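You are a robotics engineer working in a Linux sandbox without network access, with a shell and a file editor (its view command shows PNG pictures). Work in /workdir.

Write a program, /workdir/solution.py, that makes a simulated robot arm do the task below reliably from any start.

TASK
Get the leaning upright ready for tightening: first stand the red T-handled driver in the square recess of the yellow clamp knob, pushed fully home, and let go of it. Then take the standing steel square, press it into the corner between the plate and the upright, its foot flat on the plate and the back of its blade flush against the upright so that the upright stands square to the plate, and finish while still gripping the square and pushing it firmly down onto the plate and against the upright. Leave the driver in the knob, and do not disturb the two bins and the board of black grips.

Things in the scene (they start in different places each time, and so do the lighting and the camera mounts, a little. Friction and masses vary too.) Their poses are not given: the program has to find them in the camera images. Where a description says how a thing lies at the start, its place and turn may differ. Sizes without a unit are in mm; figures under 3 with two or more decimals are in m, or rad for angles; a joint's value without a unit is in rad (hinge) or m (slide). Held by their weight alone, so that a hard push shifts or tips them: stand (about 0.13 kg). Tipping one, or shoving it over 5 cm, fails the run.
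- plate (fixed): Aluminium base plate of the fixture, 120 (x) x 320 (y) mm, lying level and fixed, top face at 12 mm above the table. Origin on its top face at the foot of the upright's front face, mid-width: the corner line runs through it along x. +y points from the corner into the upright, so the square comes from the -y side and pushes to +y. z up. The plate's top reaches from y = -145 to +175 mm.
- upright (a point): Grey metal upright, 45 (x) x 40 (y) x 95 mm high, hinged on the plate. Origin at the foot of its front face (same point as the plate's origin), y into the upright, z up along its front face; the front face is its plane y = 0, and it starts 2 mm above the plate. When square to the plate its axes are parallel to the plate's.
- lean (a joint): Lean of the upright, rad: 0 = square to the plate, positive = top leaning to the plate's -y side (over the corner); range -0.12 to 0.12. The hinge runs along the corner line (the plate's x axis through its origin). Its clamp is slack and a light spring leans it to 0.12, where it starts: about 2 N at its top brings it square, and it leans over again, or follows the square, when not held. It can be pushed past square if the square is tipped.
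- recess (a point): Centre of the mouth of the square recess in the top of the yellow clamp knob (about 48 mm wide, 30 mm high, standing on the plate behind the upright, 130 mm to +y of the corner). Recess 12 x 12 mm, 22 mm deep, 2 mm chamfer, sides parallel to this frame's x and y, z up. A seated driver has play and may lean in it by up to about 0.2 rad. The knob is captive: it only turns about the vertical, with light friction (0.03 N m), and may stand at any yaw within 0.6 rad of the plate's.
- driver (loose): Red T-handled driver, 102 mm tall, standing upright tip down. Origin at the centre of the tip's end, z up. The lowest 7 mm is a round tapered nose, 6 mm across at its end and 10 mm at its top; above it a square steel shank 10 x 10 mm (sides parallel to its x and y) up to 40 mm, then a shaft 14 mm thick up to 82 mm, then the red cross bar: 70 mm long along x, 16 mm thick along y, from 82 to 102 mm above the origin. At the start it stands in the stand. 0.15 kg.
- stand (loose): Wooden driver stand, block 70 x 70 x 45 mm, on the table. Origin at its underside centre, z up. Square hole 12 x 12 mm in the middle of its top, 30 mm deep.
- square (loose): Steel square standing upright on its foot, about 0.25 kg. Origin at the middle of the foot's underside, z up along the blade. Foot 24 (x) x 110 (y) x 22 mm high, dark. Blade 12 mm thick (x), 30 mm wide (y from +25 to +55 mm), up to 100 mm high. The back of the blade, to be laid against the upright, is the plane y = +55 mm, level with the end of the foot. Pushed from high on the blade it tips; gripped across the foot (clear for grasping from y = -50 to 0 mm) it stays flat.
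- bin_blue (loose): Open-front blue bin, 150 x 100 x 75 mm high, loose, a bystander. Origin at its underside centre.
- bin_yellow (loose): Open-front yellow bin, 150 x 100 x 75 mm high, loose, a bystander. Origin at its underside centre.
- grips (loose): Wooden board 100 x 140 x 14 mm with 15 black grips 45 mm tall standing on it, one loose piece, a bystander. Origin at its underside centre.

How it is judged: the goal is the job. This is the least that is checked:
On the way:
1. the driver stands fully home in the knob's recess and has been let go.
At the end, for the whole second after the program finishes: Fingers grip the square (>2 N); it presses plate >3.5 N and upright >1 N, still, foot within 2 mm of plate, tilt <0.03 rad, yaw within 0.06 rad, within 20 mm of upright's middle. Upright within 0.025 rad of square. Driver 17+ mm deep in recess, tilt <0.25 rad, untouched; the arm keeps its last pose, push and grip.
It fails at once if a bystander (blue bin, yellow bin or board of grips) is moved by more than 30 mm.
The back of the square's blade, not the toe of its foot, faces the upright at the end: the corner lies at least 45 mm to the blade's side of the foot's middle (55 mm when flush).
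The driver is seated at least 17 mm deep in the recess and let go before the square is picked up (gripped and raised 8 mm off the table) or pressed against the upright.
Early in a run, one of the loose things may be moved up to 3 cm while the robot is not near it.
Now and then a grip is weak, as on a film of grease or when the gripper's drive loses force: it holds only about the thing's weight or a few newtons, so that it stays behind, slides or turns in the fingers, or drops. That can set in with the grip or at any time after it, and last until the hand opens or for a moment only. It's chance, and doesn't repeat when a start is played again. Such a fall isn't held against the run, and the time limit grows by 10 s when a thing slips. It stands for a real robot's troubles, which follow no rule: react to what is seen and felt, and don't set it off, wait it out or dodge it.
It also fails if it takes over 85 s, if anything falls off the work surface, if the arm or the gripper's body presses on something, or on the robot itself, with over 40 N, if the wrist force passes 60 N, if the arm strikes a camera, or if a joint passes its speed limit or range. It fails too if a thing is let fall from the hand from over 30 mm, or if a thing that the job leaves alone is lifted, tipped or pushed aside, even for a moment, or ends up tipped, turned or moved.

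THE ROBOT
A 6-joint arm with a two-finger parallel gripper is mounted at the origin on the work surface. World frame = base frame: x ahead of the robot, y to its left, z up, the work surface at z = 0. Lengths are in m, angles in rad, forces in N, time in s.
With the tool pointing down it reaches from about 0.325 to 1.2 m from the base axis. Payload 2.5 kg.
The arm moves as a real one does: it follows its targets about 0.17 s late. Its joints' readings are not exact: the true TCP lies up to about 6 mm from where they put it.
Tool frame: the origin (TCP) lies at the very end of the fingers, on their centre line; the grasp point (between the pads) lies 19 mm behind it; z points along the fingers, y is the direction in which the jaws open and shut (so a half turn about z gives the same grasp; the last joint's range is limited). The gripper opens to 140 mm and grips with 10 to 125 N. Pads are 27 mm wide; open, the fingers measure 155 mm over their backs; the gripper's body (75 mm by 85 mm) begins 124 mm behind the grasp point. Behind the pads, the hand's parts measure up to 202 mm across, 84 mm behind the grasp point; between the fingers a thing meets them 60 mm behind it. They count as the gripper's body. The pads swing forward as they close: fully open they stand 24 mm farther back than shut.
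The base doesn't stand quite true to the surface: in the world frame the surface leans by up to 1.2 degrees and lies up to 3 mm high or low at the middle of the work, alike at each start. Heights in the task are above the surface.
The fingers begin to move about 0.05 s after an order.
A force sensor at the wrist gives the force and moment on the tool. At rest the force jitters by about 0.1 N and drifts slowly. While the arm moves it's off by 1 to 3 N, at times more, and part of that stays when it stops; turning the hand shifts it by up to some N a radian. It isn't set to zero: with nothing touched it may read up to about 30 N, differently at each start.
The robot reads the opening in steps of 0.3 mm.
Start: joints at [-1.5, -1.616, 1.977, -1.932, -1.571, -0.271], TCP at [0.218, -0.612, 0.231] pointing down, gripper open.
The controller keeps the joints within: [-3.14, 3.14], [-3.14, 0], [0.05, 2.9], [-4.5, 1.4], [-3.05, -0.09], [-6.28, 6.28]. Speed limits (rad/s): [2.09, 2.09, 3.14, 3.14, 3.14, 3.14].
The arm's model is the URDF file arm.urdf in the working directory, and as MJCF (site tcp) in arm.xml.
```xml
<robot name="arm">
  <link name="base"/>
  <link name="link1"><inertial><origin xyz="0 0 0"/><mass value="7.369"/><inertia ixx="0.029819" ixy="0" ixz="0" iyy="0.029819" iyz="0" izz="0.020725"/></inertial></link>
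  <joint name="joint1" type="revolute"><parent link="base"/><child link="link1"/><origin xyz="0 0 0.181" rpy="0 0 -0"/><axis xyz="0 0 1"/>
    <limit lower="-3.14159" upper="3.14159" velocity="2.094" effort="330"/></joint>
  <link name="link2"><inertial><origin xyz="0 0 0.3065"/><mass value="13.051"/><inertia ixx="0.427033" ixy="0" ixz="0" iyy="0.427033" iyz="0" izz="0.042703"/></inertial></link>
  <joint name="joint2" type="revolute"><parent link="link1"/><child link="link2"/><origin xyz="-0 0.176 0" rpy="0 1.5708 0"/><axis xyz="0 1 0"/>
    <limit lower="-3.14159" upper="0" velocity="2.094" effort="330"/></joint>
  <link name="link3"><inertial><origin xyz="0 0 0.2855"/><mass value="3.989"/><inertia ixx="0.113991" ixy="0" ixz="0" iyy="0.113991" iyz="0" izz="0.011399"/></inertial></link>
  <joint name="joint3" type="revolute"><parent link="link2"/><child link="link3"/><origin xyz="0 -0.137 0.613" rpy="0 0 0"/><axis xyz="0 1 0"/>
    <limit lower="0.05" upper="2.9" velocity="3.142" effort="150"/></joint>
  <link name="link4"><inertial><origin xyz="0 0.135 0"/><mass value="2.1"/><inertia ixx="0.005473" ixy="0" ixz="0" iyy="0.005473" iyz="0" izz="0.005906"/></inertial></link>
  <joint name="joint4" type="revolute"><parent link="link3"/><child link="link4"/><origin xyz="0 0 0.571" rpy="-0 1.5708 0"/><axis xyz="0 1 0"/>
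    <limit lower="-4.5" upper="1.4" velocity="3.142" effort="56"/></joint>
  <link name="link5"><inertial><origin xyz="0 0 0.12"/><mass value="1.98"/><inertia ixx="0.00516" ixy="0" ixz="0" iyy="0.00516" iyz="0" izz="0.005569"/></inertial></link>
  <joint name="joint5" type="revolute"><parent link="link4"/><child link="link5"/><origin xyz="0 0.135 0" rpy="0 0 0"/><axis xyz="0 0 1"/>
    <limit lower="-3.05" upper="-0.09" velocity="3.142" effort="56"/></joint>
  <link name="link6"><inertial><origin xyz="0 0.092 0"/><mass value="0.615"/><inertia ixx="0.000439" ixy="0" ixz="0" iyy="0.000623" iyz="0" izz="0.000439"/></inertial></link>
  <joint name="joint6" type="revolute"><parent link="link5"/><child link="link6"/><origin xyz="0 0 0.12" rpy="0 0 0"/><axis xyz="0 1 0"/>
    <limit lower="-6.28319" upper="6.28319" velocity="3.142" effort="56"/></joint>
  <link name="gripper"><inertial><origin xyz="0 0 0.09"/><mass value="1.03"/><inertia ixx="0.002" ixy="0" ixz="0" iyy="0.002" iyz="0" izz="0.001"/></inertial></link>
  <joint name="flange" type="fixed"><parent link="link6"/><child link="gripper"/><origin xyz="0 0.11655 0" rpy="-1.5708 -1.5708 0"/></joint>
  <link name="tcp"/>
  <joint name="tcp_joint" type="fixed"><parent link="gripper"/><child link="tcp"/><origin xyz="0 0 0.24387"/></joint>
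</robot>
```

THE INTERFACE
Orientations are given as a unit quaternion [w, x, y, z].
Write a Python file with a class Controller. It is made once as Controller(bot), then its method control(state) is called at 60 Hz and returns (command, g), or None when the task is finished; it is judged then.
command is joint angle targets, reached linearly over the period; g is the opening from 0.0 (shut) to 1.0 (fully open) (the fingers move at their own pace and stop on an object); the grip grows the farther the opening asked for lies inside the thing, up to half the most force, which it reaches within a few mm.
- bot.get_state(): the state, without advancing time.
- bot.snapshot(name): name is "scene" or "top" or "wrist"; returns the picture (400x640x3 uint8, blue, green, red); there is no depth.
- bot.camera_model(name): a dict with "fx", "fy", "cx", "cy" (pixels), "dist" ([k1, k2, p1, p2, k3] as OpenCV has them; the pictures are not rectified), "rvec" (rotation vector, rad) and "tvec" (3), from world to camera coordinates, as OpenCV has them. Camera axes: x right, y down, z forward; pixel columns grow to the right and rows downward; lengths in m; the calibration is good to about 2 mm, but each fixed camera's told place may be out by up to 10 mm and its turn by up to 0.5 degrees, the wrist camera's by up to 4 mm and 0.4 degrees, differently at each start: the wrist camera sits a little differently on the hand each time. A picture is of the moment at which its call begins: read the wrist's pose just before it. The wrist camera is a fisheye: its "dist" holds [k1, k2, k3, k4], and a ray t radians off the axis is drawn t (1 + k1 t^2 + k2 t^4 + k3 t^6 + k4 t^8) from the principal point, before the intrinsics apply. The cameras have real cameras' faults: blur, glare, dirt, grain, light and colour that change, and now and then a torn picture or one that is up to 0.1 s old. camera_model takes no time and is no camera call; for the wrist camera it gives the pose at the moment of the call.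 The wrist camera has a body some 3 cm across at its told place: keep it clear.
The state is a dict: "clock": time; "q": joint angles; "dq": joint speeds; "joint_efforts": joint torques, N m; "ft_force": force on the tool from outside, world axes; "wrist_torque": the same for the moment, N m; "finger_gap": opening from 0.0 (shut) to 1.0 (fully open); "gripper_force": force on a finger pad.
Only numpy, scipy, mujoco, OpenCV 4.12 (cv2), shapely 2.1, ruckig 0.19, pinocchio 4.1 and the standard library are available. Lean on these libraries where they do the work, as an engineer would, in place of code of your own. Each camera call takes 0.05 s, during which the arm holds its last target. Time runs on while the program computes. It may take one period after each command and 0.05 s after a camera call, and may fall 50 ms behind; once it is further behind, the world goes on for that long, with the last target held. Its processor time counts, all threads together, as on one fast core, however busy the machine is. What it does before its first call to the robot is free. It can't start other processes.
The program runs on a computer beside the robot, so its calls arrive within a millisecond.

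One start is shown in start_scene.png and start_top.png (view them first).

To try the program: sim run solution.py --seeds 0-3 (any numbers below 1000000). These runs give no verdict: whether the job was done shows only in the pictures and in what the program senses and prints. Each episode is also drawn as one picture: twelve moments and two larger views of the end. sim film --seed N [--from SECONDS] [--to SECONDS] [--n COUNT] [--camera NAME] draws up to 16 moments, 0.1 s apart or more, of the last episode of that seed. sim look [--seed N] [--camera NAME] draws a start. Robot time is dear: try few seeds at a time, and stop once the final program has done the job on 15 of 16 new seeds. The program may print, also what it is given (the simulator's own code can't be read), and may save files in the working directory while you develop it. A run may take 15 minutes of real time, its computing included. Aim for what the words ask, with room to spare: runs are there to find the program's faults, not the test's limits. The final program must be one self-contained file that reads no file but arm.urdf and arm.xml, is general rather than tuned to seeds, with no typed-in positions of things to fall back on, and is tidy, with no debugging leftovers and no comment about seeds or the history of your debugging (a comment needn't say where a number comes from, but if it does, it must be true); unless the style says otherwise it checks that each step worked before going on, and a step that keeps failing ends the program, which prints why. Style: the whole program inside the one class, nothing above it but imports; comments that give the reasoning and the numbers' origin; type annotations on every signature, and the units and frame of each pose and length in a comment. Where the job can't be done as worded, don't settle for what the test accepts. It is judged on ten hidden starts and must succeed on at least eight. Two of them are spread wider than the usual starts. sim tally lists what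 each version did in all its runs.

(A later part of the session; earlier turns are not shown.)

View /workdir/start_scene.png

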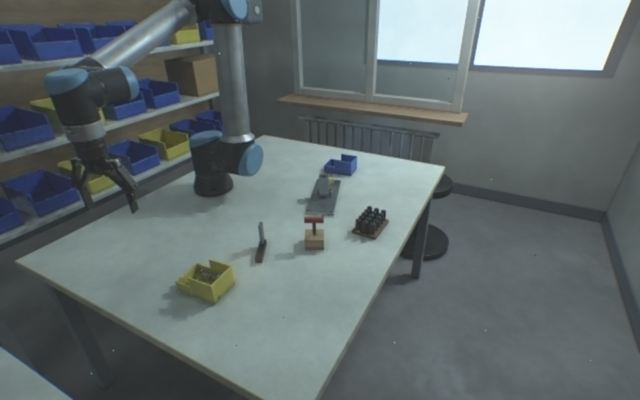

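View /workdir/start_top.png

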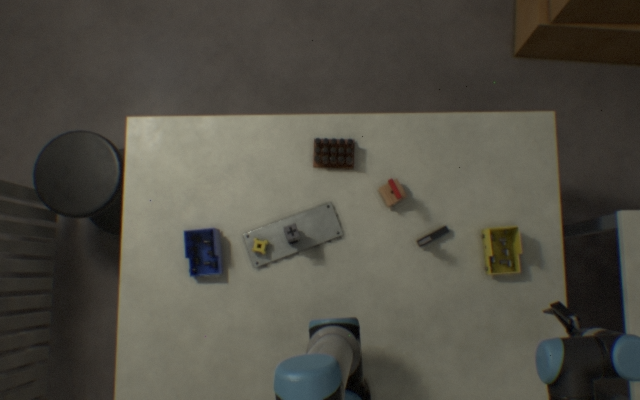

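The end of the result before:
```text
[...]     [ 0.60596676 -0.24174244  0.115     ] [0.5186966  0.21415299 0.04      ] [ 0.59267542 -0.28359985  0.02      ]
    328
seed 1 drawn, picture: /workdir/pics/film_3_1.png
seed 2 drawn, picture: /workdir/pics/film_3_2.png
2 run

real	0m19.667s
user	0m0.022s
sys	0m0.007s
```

```bash
cd /workdir; cat > dev/show.py <<'E'
import pickle,sys,cv2,numpy as np
shots,log=pickle.load(open(sys.argv[1],'rb'))[:2]
ims=[]
for i,s in enumerate(shots):
    if s['name']=='wrist':
        im=s['im'].copy(); cv2.putText(im,f"{i} {s['label']}",(5,15),0,.5,(0,255,255)); ims.append(im)
a,b=int(sys.argv[2]),int(sys.argv[3]); ims=ims[a:b]
while len(ims)%3: ims.append(ims[0]*0)
cv2.imwrite(sys.argv[4],np.vstack([np.hstack(ims[i:i+3]) for i in range(0,len(ims),3)]))
E
python3 dev/show.py dev/data/p1_328.pkl 1 16 m.png;python3 dev/show.py dev/data/p1_1294.pkl 1 13 m2.png
```

View /workdir/m.png

View /workdir/m2.png

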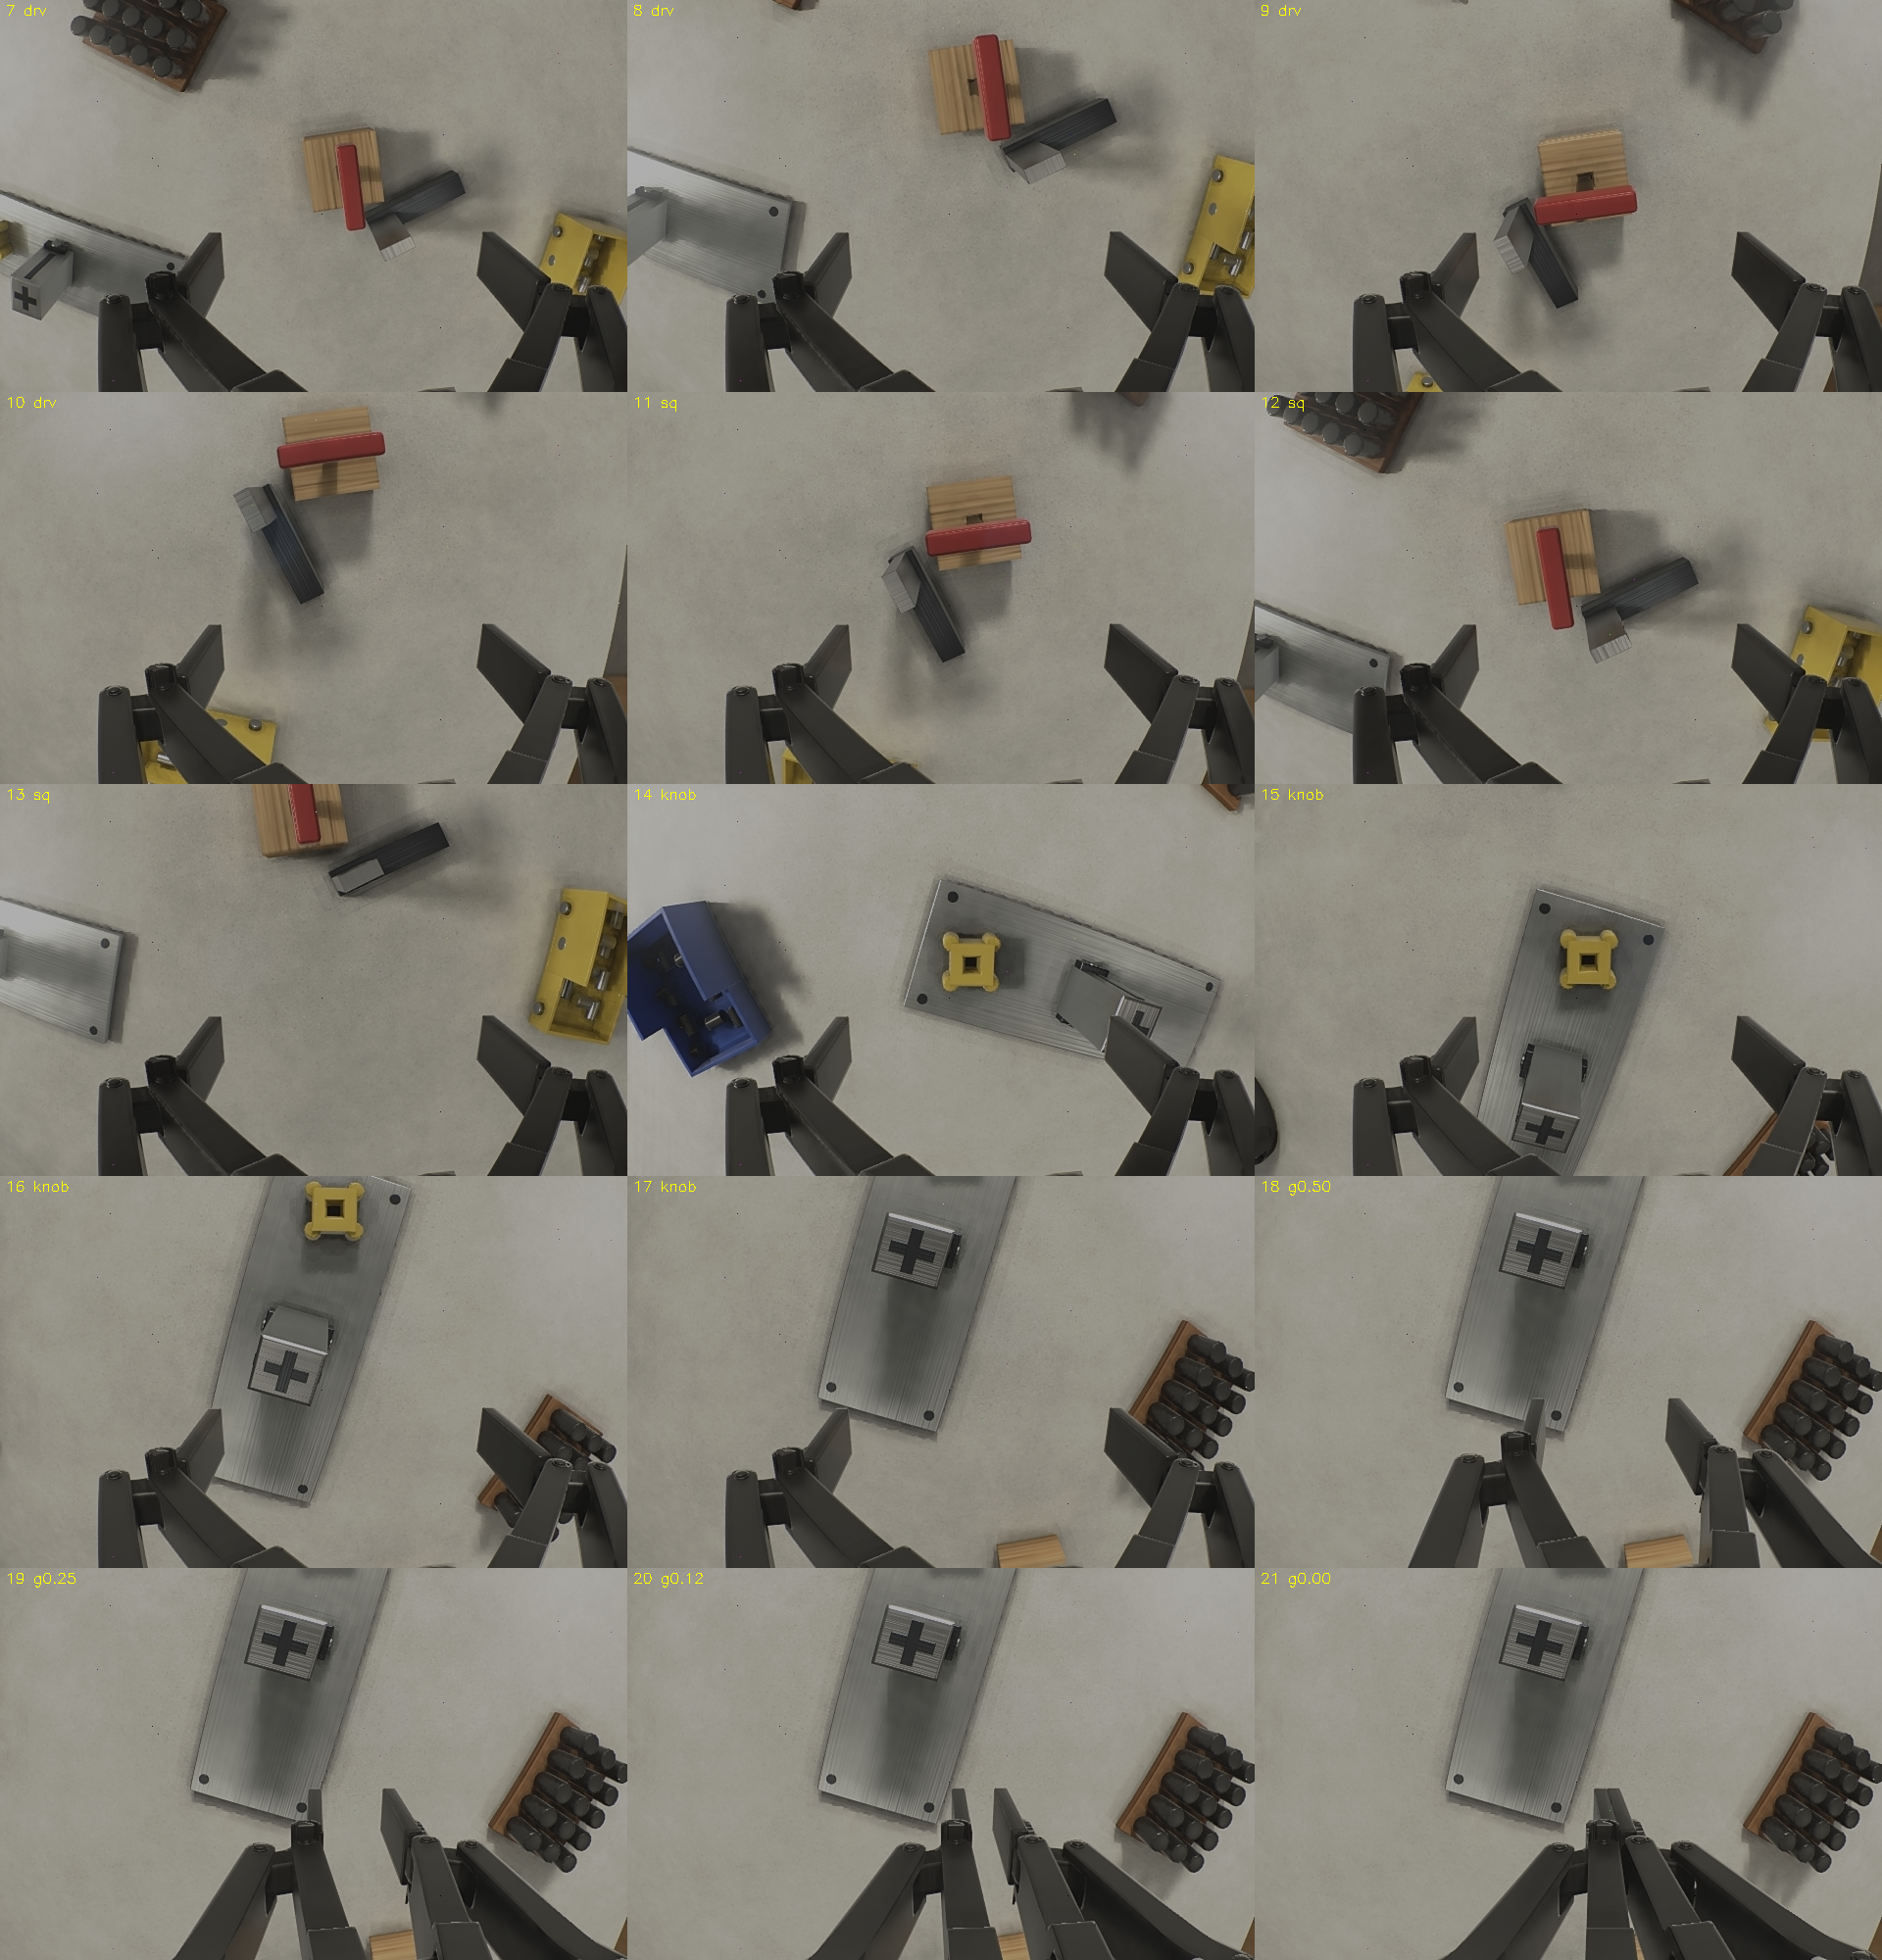

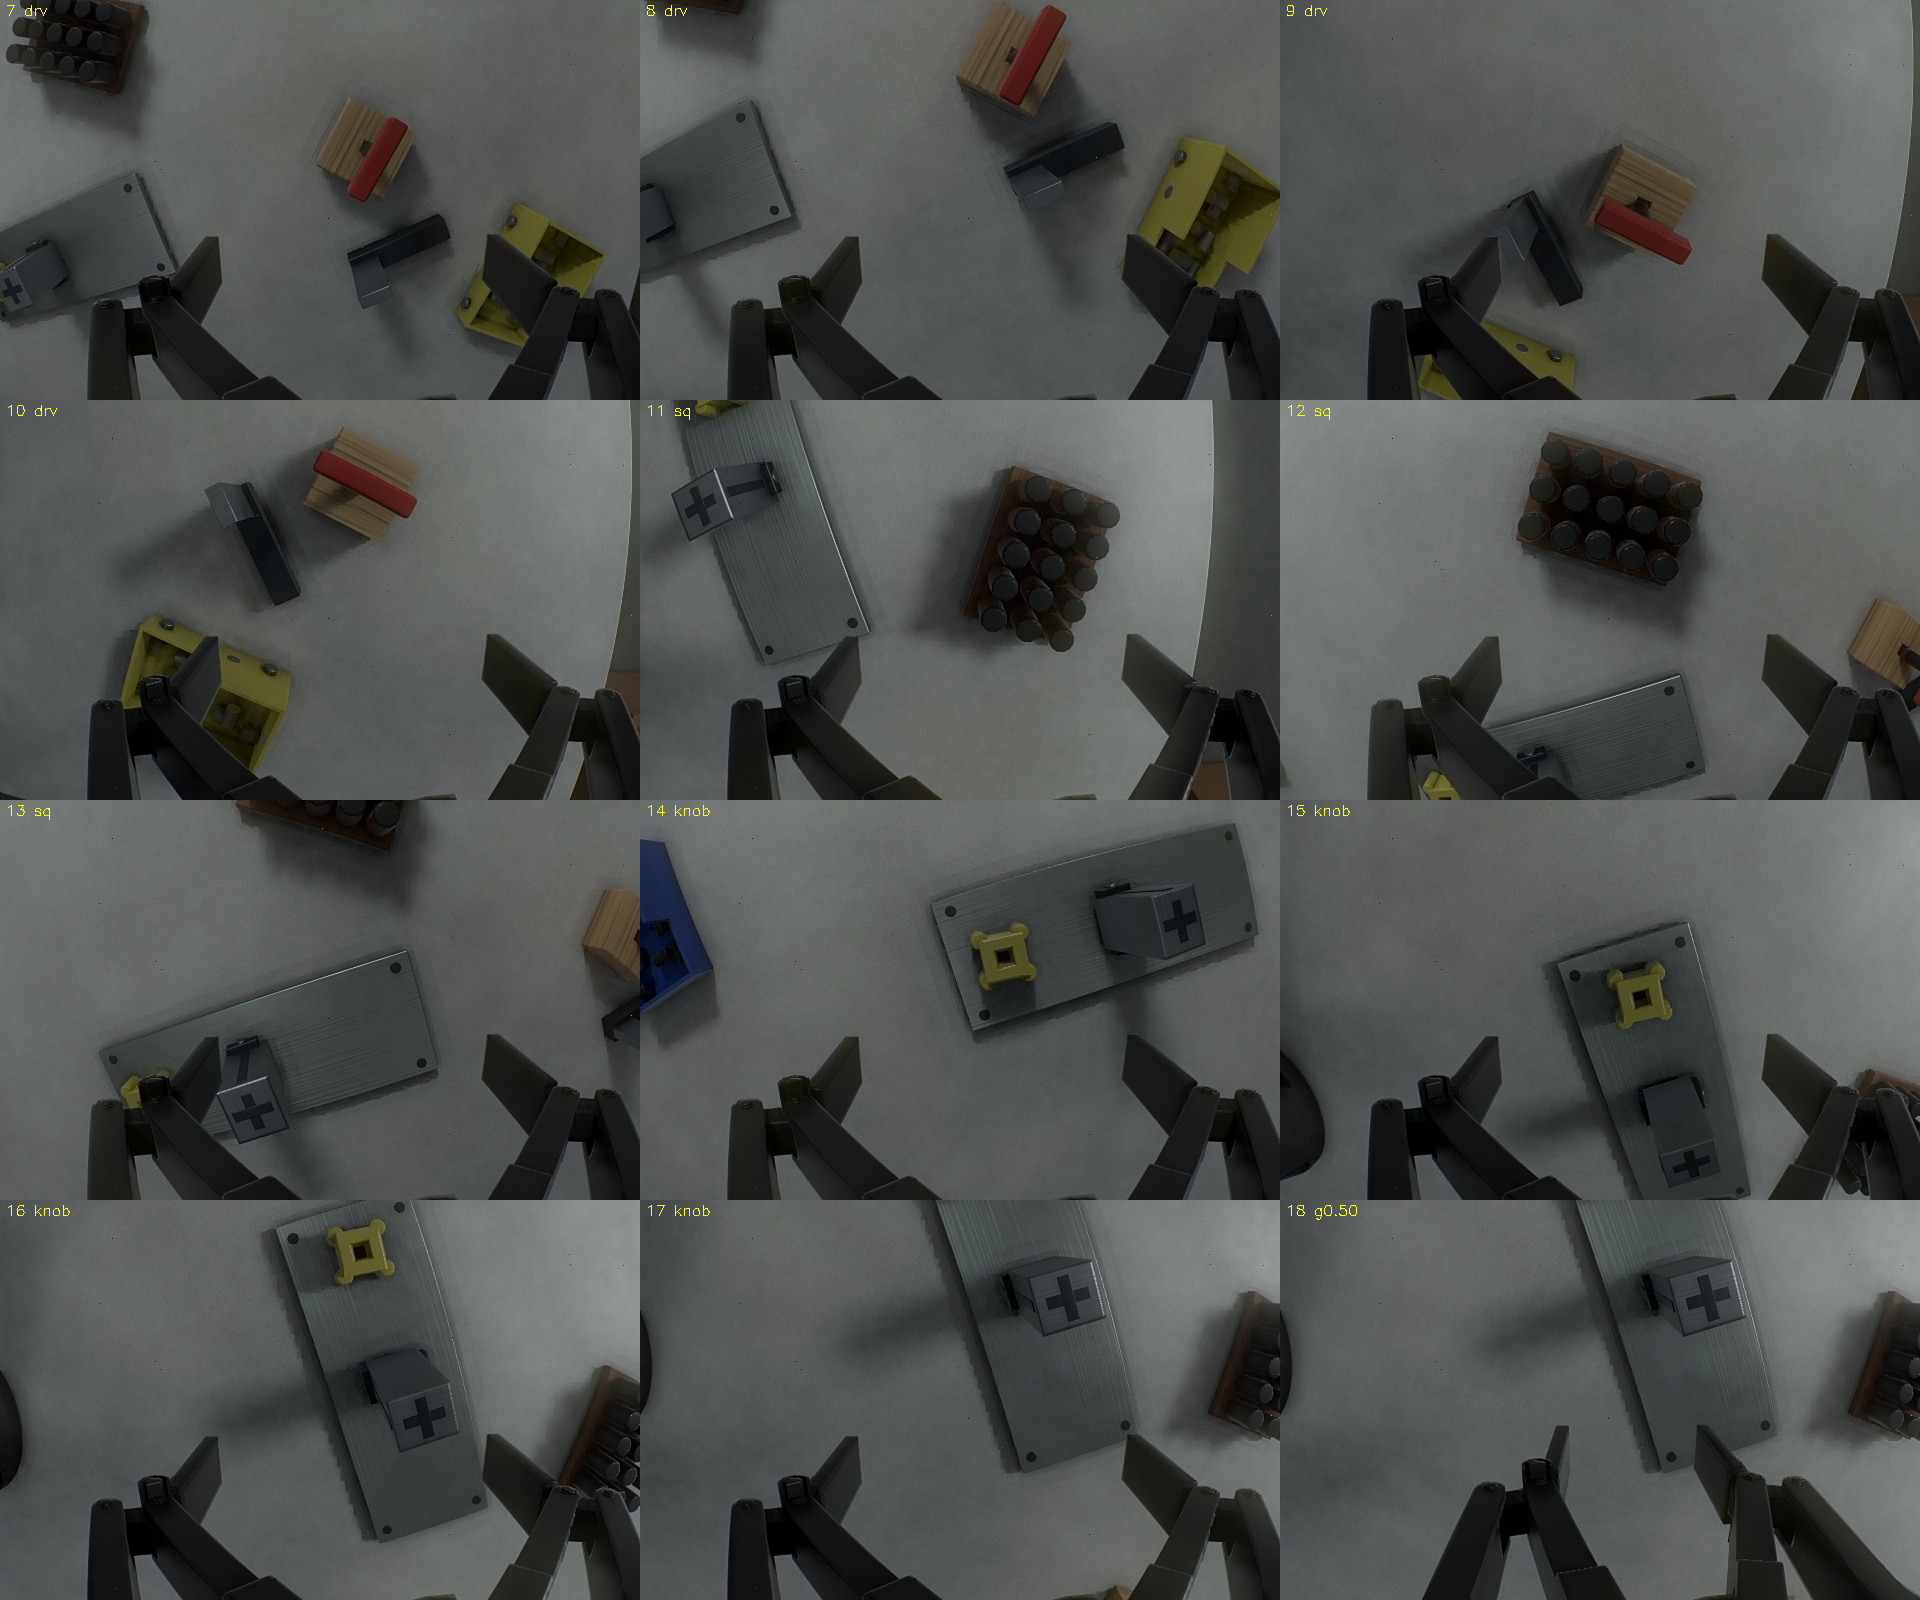

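```bash
cd /workdir; cat > dev/a1.py <<'E'
import pickle,cv2,numpy as np
np.set_printoptions(precision=4,suppress=True,linewidth=180)
for f in ('1294','328'):
    shots,log=pickle.load(open(f'dev/data/p1_{f}.pkl','rb'))
    for s in shots:
        if s['name']!='wrist': continue
        c=s['cam']; Rc=cv2.Rodrigues(c['rvec'])[0]; pc=-Rc.T@c['tvec']; p,R=s['fk']
        print(s['label'],R.T@(pc-p),cv2.Rodrigues(R.T@Rc.T)[0].ravel(),s['st']['ft_force'],s['st']['wrist_torque'],round(s['st']['finger_gap'],3))
    print({k:c[k] for k in ('fx','fy','cx','cy','dist')})
    F=np.array([np.r_[l['ft_force'],l['wrist_torque']] for l in log]); print(F[-200:].std(0))
    q=np.array([l['q'] for l in log]); cm=np.array([l['cmd'] for l in log]); print((q-cm)[-1], q[-100:].std(0)*1e3)
    for l in log[10:200:6]: print(round(l['clock'],2),l['q']-l['cmd'],l['ft_force'],l['wrist_torque'])
    print([ (round(l['clock'],2),round(l['finger_gap'],3)) for l in log[-290:-220:4]], log[-1]['gripper_force'])
shots,log=pickle.load(open(f'dev/data/p1_328.pkl','rb'))
sh2,_=pickle.load(open(f'dev/data/p1_1294.pkl','rb'))
def cr(im,x,y,w=120,k=5): return cv2.resize(im[y-w//2:y+w//2,x-w//2:x+w//2],None,fx=k,fy=k,interpolation=cv2.INTER_CUBIC)
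cv2.imwrite('m.png',np.vstack([np.hstack([cr(shots[15]['im'],340,180),cr(shots[21]['im'],360,260),cr(shots[9]['im'],340,190)]),np.hstack([cr(sh2[15]['im'],360,195),cr(sh2[21]['im'],360,260),cr(sh2[9]['im'],360,210)])]))
E
python3 dev/a1.py
```

View /workdir/m.png

```text
start [ 0.0776 -0.0218 -0.2262] [-0.1848 -0.1844  1.5635] [ 1.4111 -8.0266 -3.6973] [ 0.0239 -0.0055  0.0196] 0.999
drv [ 0.0776 -0.0218 -0.2261] [-0.1849 -0.1846  1.5635] [ 1.4653 -7.4943 -3.8022] [-0.0235  0.0437 -0.1033] 0.999
drv [ 0.0776 -0.0218 -0.2261] [-0.1849 -0.1845  1.5634] [ 1.5139 -7.3618 -3.6159] [-0.0277  0.0452 -0.1143] 0.999
drv [ 0.0776 -0.0218 -0.2261] [-0.1848 -0.1845  1.5634] [ 0.7722 -6.945  -3.4479] [-0.0922  0.0159 -0.0493] 0.999
drv [ 0.0776 -0.0218 -0.2261] [-0.1849 -0.1845  1.5635] [ 0.7997 -6.9003 -3.7103] [-0.0914  0.0067 -0.0391] 0.999
sq [ 0.0776 -0.0218 -0.2261] [-0.1849 -0.1845  1.5635] [ 0.9495 -7.0992 -3.7151] [-0.0861 -0.0032 -0.0574] 0.999
sq [ 0.0776 -0.0218 -0.2262] [-0.1848 -0.1844  1.5636] [ 1.5629 -7.4983 -3.5366] [-0.021   0.0379 -0.1144] 0.999
sq [ 0.0777 -0.0218 -0.2261] [-0.1849 -0.1845  1.5635] [ 1.677  -7.372  -3.6704] [-0.0186  0.0457 -0.107 ] 0.999
knob [ 0.0777 -0.0218 -0.2261] [-0.1849 -0.1845  1.5635] [ 1.4466 -7.423  -3.4424] [-0.0204  0.0366 -0.1103] 0.999
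knob [ 0.0776 -0.0218 -0.2261] [-0.1849 -0.1844  1.5635] [ 0.7502 -7.0326 -3.6493] [-0.0888  0.0093 -0.0423] 0.999
knob [ 0.0776 -0.0218 -0.2261] [-0.185  -0.1845  1.5636] [ 0.9161 -7.0774 -3.7575] [-0.0986  0.0075 -0.0485] 0.999
knob [ 0.0777 -0.0218 -0.2261] [-0.185  -0.1845  1.5634] [ 0.8521 -6.8854 -3.6177] [-0.0991  0.0049 -0.0458] 0.999
g0.50 [ 0.0776 -0.0218 -0.2262] [-0.185  -0.1845  1.5634] [ 0.7892 -6.9057 -3.5783] [-0.0853 -0.0041 -0.0412] 0.5
g0.25 [ 0.0776 -0.0218 -0.2261] [-0.1849 -0.1845  1.5634] [ 0.6952 -7.0735 -3.6025] [-0.0972  0.0041 -0.0403] 0.251
g0.12 [ 0.0776 -0.0218 -0.2261] [-0.1849 -0.1845  1.5634] [ 0.9071 -6.9263 -3.6303] [-0.0876  0.0099 -0.0483] 0.121
g0.00 [ 0.0777 -0.0218 -0.2261] [-0.185  -0.1845  1.5635] [ 0.7357 -6.9353 -3.5857] [-0.0931  0.0059 -0.0468] 0.0
{'fx': 419.3, 'fy': 419.0, 'cx': 319.5, 'cy': 199.5, 'dist': array([-0.012,  0.   ,  0.   ,  0.   ])}
[0.0707 0.0754 0.0697 0.0048 0.0045 0.0046]
[-0. -0.  0.  0. -0.  0.] [0.0271 0.0242 0.0287 0.0282 0.0287 0.0272]
0.52 [-0.0003  0.0001 -0.0001  0.     -0.      0.0003] [ 1.1438 -8.0315 -3.7291] [ 0.0174 -0.0083  0.0115]
0.62 [-0.0066  0.0025 -0.003   0.0005  0.      0.0059] [ 0.9125 -8.2635 -3.6606] [-0.0196  0.0442  0.0091]
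0.72 [-0.0244  0.0089 -0.0106  0.0016 -0.0001  0.0213] [ 0.3658 -8.9131 -4.1883] [-0.0967  0.1503  0.0058]
0.82 [-0.052   0.0167 -0.0201  0.0033 -0.0001  0.0428] [-0.4601 -8.906  -3.9254] [-0.1526  0.2337 -0.0036]
0.92 [-0.0852  0.0216 -0.0267  0.0052 -0.0001  0.0642] [-1.1026 -9.1981 -4.1348] [-0.1732  0.2529  0.0026]
1.02 [-0.1191  0.0195 -0.0272  0.0076 -0.0002  0.0803] [-0.2164 -9.904  -2.9043] [-0.1742  0.2379 -0.0085]
1.12 [-0.1478  0.0092 -0.0196  0.0103 -0.      0.0892] [-0.8557 -9.4181 -4.0312] [-0.1298  0.1898 -0.0282]
1.22 [-0.1651 -0.0074 -0.0059  0.013  -0.      0.0914] [ 0.6425 -8.1067 -4.0452] [-0.0713  0.1069 -0.0458]
1.32 [-0.1666 -0.0247  0.01    0.0145 -0.      0.0888] [ 1.5455 -7.9978 -2.2887] [ 0.0003  0.0244 -0.0638]
1.42 [-0.1518 -0.0367  0.0228  0.0137  0.      0.0819] [ 3.1828 -7.3616 -3.8049] [ 0.0691 -0.0583 -0.0739]
1.52 [-0.124  -0.0399  0.0287  0.0112  0.0001  0.0702] [ 2.8749 -7.4651 -3.3054] [ 0.1281 -0.1442 -0.0838]
1.62 [-0.0892 -0.0343  0.0266  0.0076  0.0001  0.0534] [ 2.0401 -4.7424 -5.0699] [ 0.1774 -0.1946 -0.0979]
1.72 [-0.0538 -0.023   0.0186  0.0044  0.0002  0.0338] [ 2.6055 -6.4209 -4.1055] [ 0.19   -0.2239 -0.1091]
1.82 [-0.0244 -0.0111  0.0091  0.002   0.0001  0.016 ] [ 3.1273 -5.538  -3.2808] [ 0.1564 -0.1656 -0.1073]
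1.92 [-0.008  -0.0037  0.0031  0.0006  0.      0.0055] [ 2.4066 -6.7147 -3.4153] [ 0.091  -0.0885 -0.1163]
2.02 [-0.0022 -0.0011  0.0009  0.0002  0.0001  0.0017] [ 1.7218 -7.102  -3.7074] [ 0.0124  0.0057 -0.1142]
2.12 [-0.0006 -0.0003  0.0003  0.0001 -0.      0.0005] [ 1.5213 -7.3734 -3.8172] [-0.0206  0.0383 -0.112 ]
2.22 [-0.0002 -0.0001  0.0001  0.      0.      0.0001] [ 1.481  -7.6134 -3.866 ] [-0.0169  0.0394 -0.1208]
2.32 [-0. -0.  0. -0.  0.  0.] [ 1.5458 -7.3345 -3.7535] [-0.0204  0.0434 -0.1136]
2.47 [ 0.0004  0.0004 -0.0009  0.0005 -0.      0.0004] [ 1.4336 -7.5298 -3.7793] [-0.0181  0.0462 -0.1092]
2.57 [ 0.0081  0.0081 -0.0177  0.0095  0.      0.0082] [ 2.0828 -7.2896 -3.6422] [-0.0205 -0.0564 -0.1133]
2.67 [ 0.0241  0.0227 -0.0503  0.027  -0.      0.0241] [ 3.1392 -7.3397 -2.09  ] [-0.0231 -0.1774 -0.1117]
2.77 [ 0.0377  0.0331 -0.074   0.0401  0.0001  0.0375] [ 2.3588 -7.3524 -2.364 ] [-0.0294 -0.1366 -0.1159]
2.87 [ 0.0385  0.0314 -0.0707  0.0389  0.      0.0382] [ 1.744  -6.7638 -3.7753] [-0.026   0.0498 -0.1114]
2.97 [ 0.0246  0.0191 -0.0433  0.0244 -0.0001  0.0246] [-0.3038 -7.411  -4.3558] [-0.0211  0.233  -0.1075]
3.07 [ 0.0093  0.0072 -0.0159  0.0094 -0.0001  0.0095] [-0.192  -7.4631 -4.6874] [-0.012   0.2544 -0.1096]
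3.17 [ 0.0028  0.0022 -0.0047  0.003  -0.0001  0.003 ] [ 0.9624 -7.3662 -3.9784] [-0.0127  0.1311 -0.1094]
3.27 [ 0.0008  0.0006 -0.0013  0.0009 -0.      0.0009] [ 1.5217 -7.3602 -3.9023] [-0.0265  0.0703 -0.1089]
3.37 [ 0.0002  0.0001 -0.0003  0.0002  0.      0.0003] [ 1.4483 -7.4132 -3.6314] [-0.017   0.0486 -0.1094]
3.47 [ 0.0001  0.     -0.0001  0.0001  0.      0.0001] [ 1.6201 -7.4162 -3.5809] [-0.0209  0.0391 -0.1135]
3.62 [-0.     -0.      0.0001  0.     -0.0001  0.0002] [ 1.6728 -7.2898 -3.6622] [-0.0241  0.041  -0.1083]
3.72 [-0.0009 -0.0016  0.0014  0.0001 -0.0001  0.0131] [ 1.4938 -7.4085 -3.6593] [-0.0135  0.0567 -0.1147]
[(16.65, 0.999), (16.72, 0.999), (16.83, 0.999), (16.9, 0.899), (16.97, 0.781), (17.03, 0.662), (17.1, 0.543), (17.17, 0.5), (17.23, 0.5), (17.3, 0.5), (17.37, 0.5), (17.43, 0.5), (17.5, 0.5), (17.57, 0.5), (17.63, 0.5), (17.7, 0.5), (17.77, 0.5), (17.83, 0.5)] 0.0
start [ 0.0776 -0.0218 -0.2262] [-0.1849 -0.1844  1.5635] [ -0.216   -3.2172 -12.2291] [ 0.0654 -0.1843  0.0484] 0.999
drv [ 0.0776 -0.0218 -0.2261] [-0.185  -0.1845  1.5634] [ -0.4426  -3.0333 -12.153 ] [ 0.2119 -0.0307 -0.0054] 0.999
drv [ 0.0777 -0.0218 -0.2261] [-0.1849 -0.1845  1.5635] [ -0.1787  -3.0142 -12.0862] [ 0.2052 -0.0272  0.009 ] 0.999
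drv [ 0.0776 -0.0218 -0.2261] [-0.185  -0.1846  1.5635] [ -0.8056  -2.7435 -12.1964] [ 0.041   0.1717 -0.0409] 0.999
drv [ 0.0776 -0.0218 -0.2261] [-0.185  -0.1845  1.5635] [ -0.6994  -3.04   -12.4294] [ 0.0388  0.1728 -0.0503] 0.999
sq [ 0.0776 -0.0218 -0.2261] [-0.185  -0.1845  1.5635] [ -0.5918  -3.0112 -12.2293] [ 0.048   0.1692 -0.0485] 0.999
sq [ 0.0776 -0.0218 -0.2261] [-0.1849 -0.1845  1.5635] [ -0.2681  -3.0373 -12.155 ] [ 0.2162 -0.0264 -0.0096] 0.999
sq [ 0.0777 -0.0218 -0.2261] [-0.185  -0.1846  1.5635] [ -0.1343  -3.0386 -12.2526] [ 0.2163 -0.0206 -0.0005] 0.999
knob [ 0.0776 -0.0218 -0.2262] [-0.1849 -0.1845  1.5634] [ -0.3683  -3.0317 -12.1697] [ 0.2214 -0.0353  0.0013] 0.999
knob [ 0.0777 -0.0218 -0.2261] [-0.1849 -0.1845  1.5634] [ -0.618   -2.841  -12.2149] [ 0.0475  0.1614 -0.0494] 0.999
knob [ 0.0776 -0.0218 -0.2261] [-0.185  -0.1845  1.5635] [ -0.7541  -2.646  -12.2397] [ 0.0441  0.1717 -0.0442] 0.999
knob [ 0.0776 -0.0218 -0.2261] [-0.1849 -0.1846  1.5635] [ -0.5816  -3.1143 -12.5264] [ 0.0392  0.1675 -0.0518] 0.999
g0.50 [ 0.0776 -0.0218 -0.2261] [-0.1849 -0.1845  1.5635] [ -0.8182  -2.9414 -12.3175] [ 0.0386  0.1774 -0.0502] 0.5
g0.25 [ 0.0777 -0.0218 -0.2261] [-0.1849 -0.1845  1.5634] [ -0.648   -3.0011 -12.3345] [ 0.0399  0.167  -0.04  ] 0.251
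g0.12 [ 0.0776 -0.0218 -0.2262] [-0.185  -0.1844  1.5635] [ -0.8029  -3.0371 -12.4921] [ 0.0572  0.1728 -0.0421] 0.121
g0.00 [ 0.0777 -0.0218 -0.2261] [-0.185  -0.1845  1.5634] [ -0.8156  -2.9897 -12.2901] [ 0.0372  0.17   -0.0425] 0.0
{'fx': 419.3, 'fy': 419.0, 'cx': 319.5, 'cy': 199.5, 'dist': array([-0.012,  0.   ,  0.   ,  0.   ])}
[0.0653 0.068  0.0711 0.0045 0.0045 0.0046]
[-0.     -0.0001  0.      0.      0.      0.    ] [0.029  0.0253 0.0271 0.0281 0.0256 0.0281]
0.52 [-0.0002  0.0002 -0.0002  0.0001 -0.0001  0.0002] [ -0.3483  -3.2242 -12.3641] [ 0.0687 -0.1797  0.0463]
0.62 [-0.0053  0.0031 -0.0035  0.0004  0.0001  0.005 ] [ -0.6178  -3.2804 -12.2691] [ 0.0319 -0.1507  0.0462]
0.72 [-0.0198  0.0112 -0.0123  0.0011 -0.      0.0182] [ -0.9368  -3.914  -12.007 ] [-0.0476 -0.0722  0.0413]
0.82 [-0.0428  0.0222 -0.0243  0.0021 -0.0001  0.0367] [ -1.472   -4.4379 -11.1656] [-0.1029 -0.003   0.0413]
0.92 [-0.0721  0.0321 -0.035   0.003  -0.0001  0.0554] [ -1.6894  -5.4806 -12.0195] [-0.1319  0.0302  0.0336]
1.02 [-0.1041  0.0364 -0.0404  0.004  -0.0001  0.0692] [ -1.5271  -4.6813 -11.549 ] [-0.1075  0.0321  0.0407]
1.12 [-0.1351  0.0321 -0.0377  0.0056 -0.0001  0.0754] [ -0.9774  -4.2883 -11.5847] [-0.0532 -0.0019  0.0339]
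1.22 [-0.16    0.019  -0.0274  0.0083 -0.0001  0.0745] [ -2.1677  -5.2401 -11.9842] [ 0.0247 -0.0538  0.0326]
1.32 [-0.1729  0.0003 -0.0121  0.0116 -0.0001  0.0692] [ -1.1208  -5.2037 -12.9723] [ 0.1318 -0.1101  0.0218]
1.42 [-0.1703 -0.0181  0.0039  0.0139  0.      0.0625] [  0.969  -4.097 -15.032] [ 0.2087 -0.1639  0.0259]
1.52 [-0.1521 -0.0305  0.0162  0.0142  0.0001  0.055 ] [  1.6867  -1.8091 -13.579 ] [ 0.3024 -0.2078  0.0234]
1.62 [-0.1225 -0.0342  0.0219  0.0121  0.0001  0.0458] [  1.6475  -1.863  -13.1921] [ 0.3708 -0.2499  0.0172]
1.72 [-0.0872 -0.0294  0.0205  0.0087  0.0001  0.0344] [  1.287   -2.3394 -13.5774] [ 0.4232 -0.2631  0.0047]
1.82 [-0.0521 -0.0196  0.0144  0.0052  0.0001  0.0217] [  1.6218  -0.8225 -13.0419] [ 0.4316 -0.2595  0.0008]
1.92 [-0.0235 -0.0095  0.007   0.0024  0.0001  0.0101] [  0.174   -2.0405 -11.4849] [ 0.3995 -0.2103  0.0125]
2.02 [-0.0077 -0.0032  0.0024  0.0008  0.0001  0.0035] [ -0.1705  -1.9024 -12.4214] [ 0.3199 -0.1328 -0.0024]
2.12 [-0.0022 -0.0009  0.0007  0.0003  0.0001  0.0011] [ -0.2178  -2.6861 -12.5025] [ 0.2449 -0.063  -0.0036]
2.22 [-0.0006 -0.0003  0.0002  0.0001  0.      0.0003] [ -0.4128  -2.9103 -12.2512] [ 0.219  -0.0396  0.0061]
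2.32 [-0.0001 -0.      0.0001 -0.     -0.      0.0001] [ -0.567   -3.1013 -12.1418] [ 0.2049 -0.0346 -0.0065]
2.42 [-0.0001  0.      0.     -0.     -0.0001  0.0001] [ -0.6657  -2.9919 -12.2302] [ 0.2044 -0.0318 -0.0033]
2.57 [ 0.0004  0.0005 -0.0009  0.0005  0.      0.0004] [ -0.41    -3.2065 -12.1424] [ 0.2039 -0.0301  0.0011]
2.67 [ 0.008   0.0089 -0.0179  0.0088 -0.      0.0081] [ -0.0381  -3.001  -11.9437] [ 0.213  -0.1313 -0.0063]
2.77 [ 0.024   0.0254 -0.0508  0.0249  0.      0.0239] [  1.2202  -2.3557 -11.8765] [ 0.2033 -0.249  -0.0065]
2.87 [ 0.0377  0.0374 -0.0747  0.0365  0.      0.0375] [  0.5076  -2.7311 -11.2692] [ 0.2008 -0.2066  0.0064]
2.97 [ 0.0387  0.0359 -0.0715  0.0354  0.      0.0385] [ -0.12    -3.4652 -11.6196] [ 0.2006 -0.0277  0.0052]
3.07 [ 0.0249  0.0222 -0.0439  0.022  -0.0001  0.0248] [ -1.8684  -2.8072 -13.0128] [0.2077 0.1552 0.0048]
3.17 [ 0.0094  0.0083 -0.016   0.0085 -0.0001  0.0096] [ -1.3918  -2.906  -13.0858] [ 0.2157  0.1783 -0.0027]
3.27 [ 0.0029  0.0025 -0.0049  0.0027 -0.      0.0031] [ -0.9971  -3.0943 -12.6487] [ 0.217   0.0599 -0.0015]
3.37 [ 0.0008  0.0007 -0.0014  0.0008  0.      0.0009] [ -0.3396  -3.0102 -12.2212] [ 0.2055 -0.0009  0.0063]
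3.47 [ 0.0002  0.0002 -0.0004  0.0003 -0.      0.0003] [ -0.2427  -3.0521 -12.2407] [ 0.2077 -0.0208  0.0027]
3.57 [ 0.      0.0001 -0.0001  0.0001 -0.      0.0001] [ -0.2186  -3.0315 -12.1947] [ 0.2115 -0.0257  0.0095]
3.72 [-0.     -0.     -0.      0.     -0.      0.0003] [ -0.2372  -3.13   -12.1087] [ 0.2081 -0.0247  0.0029]
[(16.97, 0.999), (17.03, 0.999), (17.15, 0.999), (17.22, 0.899), (17.28, 0.781), (17.35, 0.662), (17.42, 0.543), (17.48, 0.5), (17.55, 0.5), (17.62, 0.5), (17.68, 0.5), (17.75, 0.5), (17.82, 0.5), (17.88, 0.5), (17.95, 0.5), (18.02, 0.5), (18.08, 0.5), (18.15, 0.5)] 0.0
```

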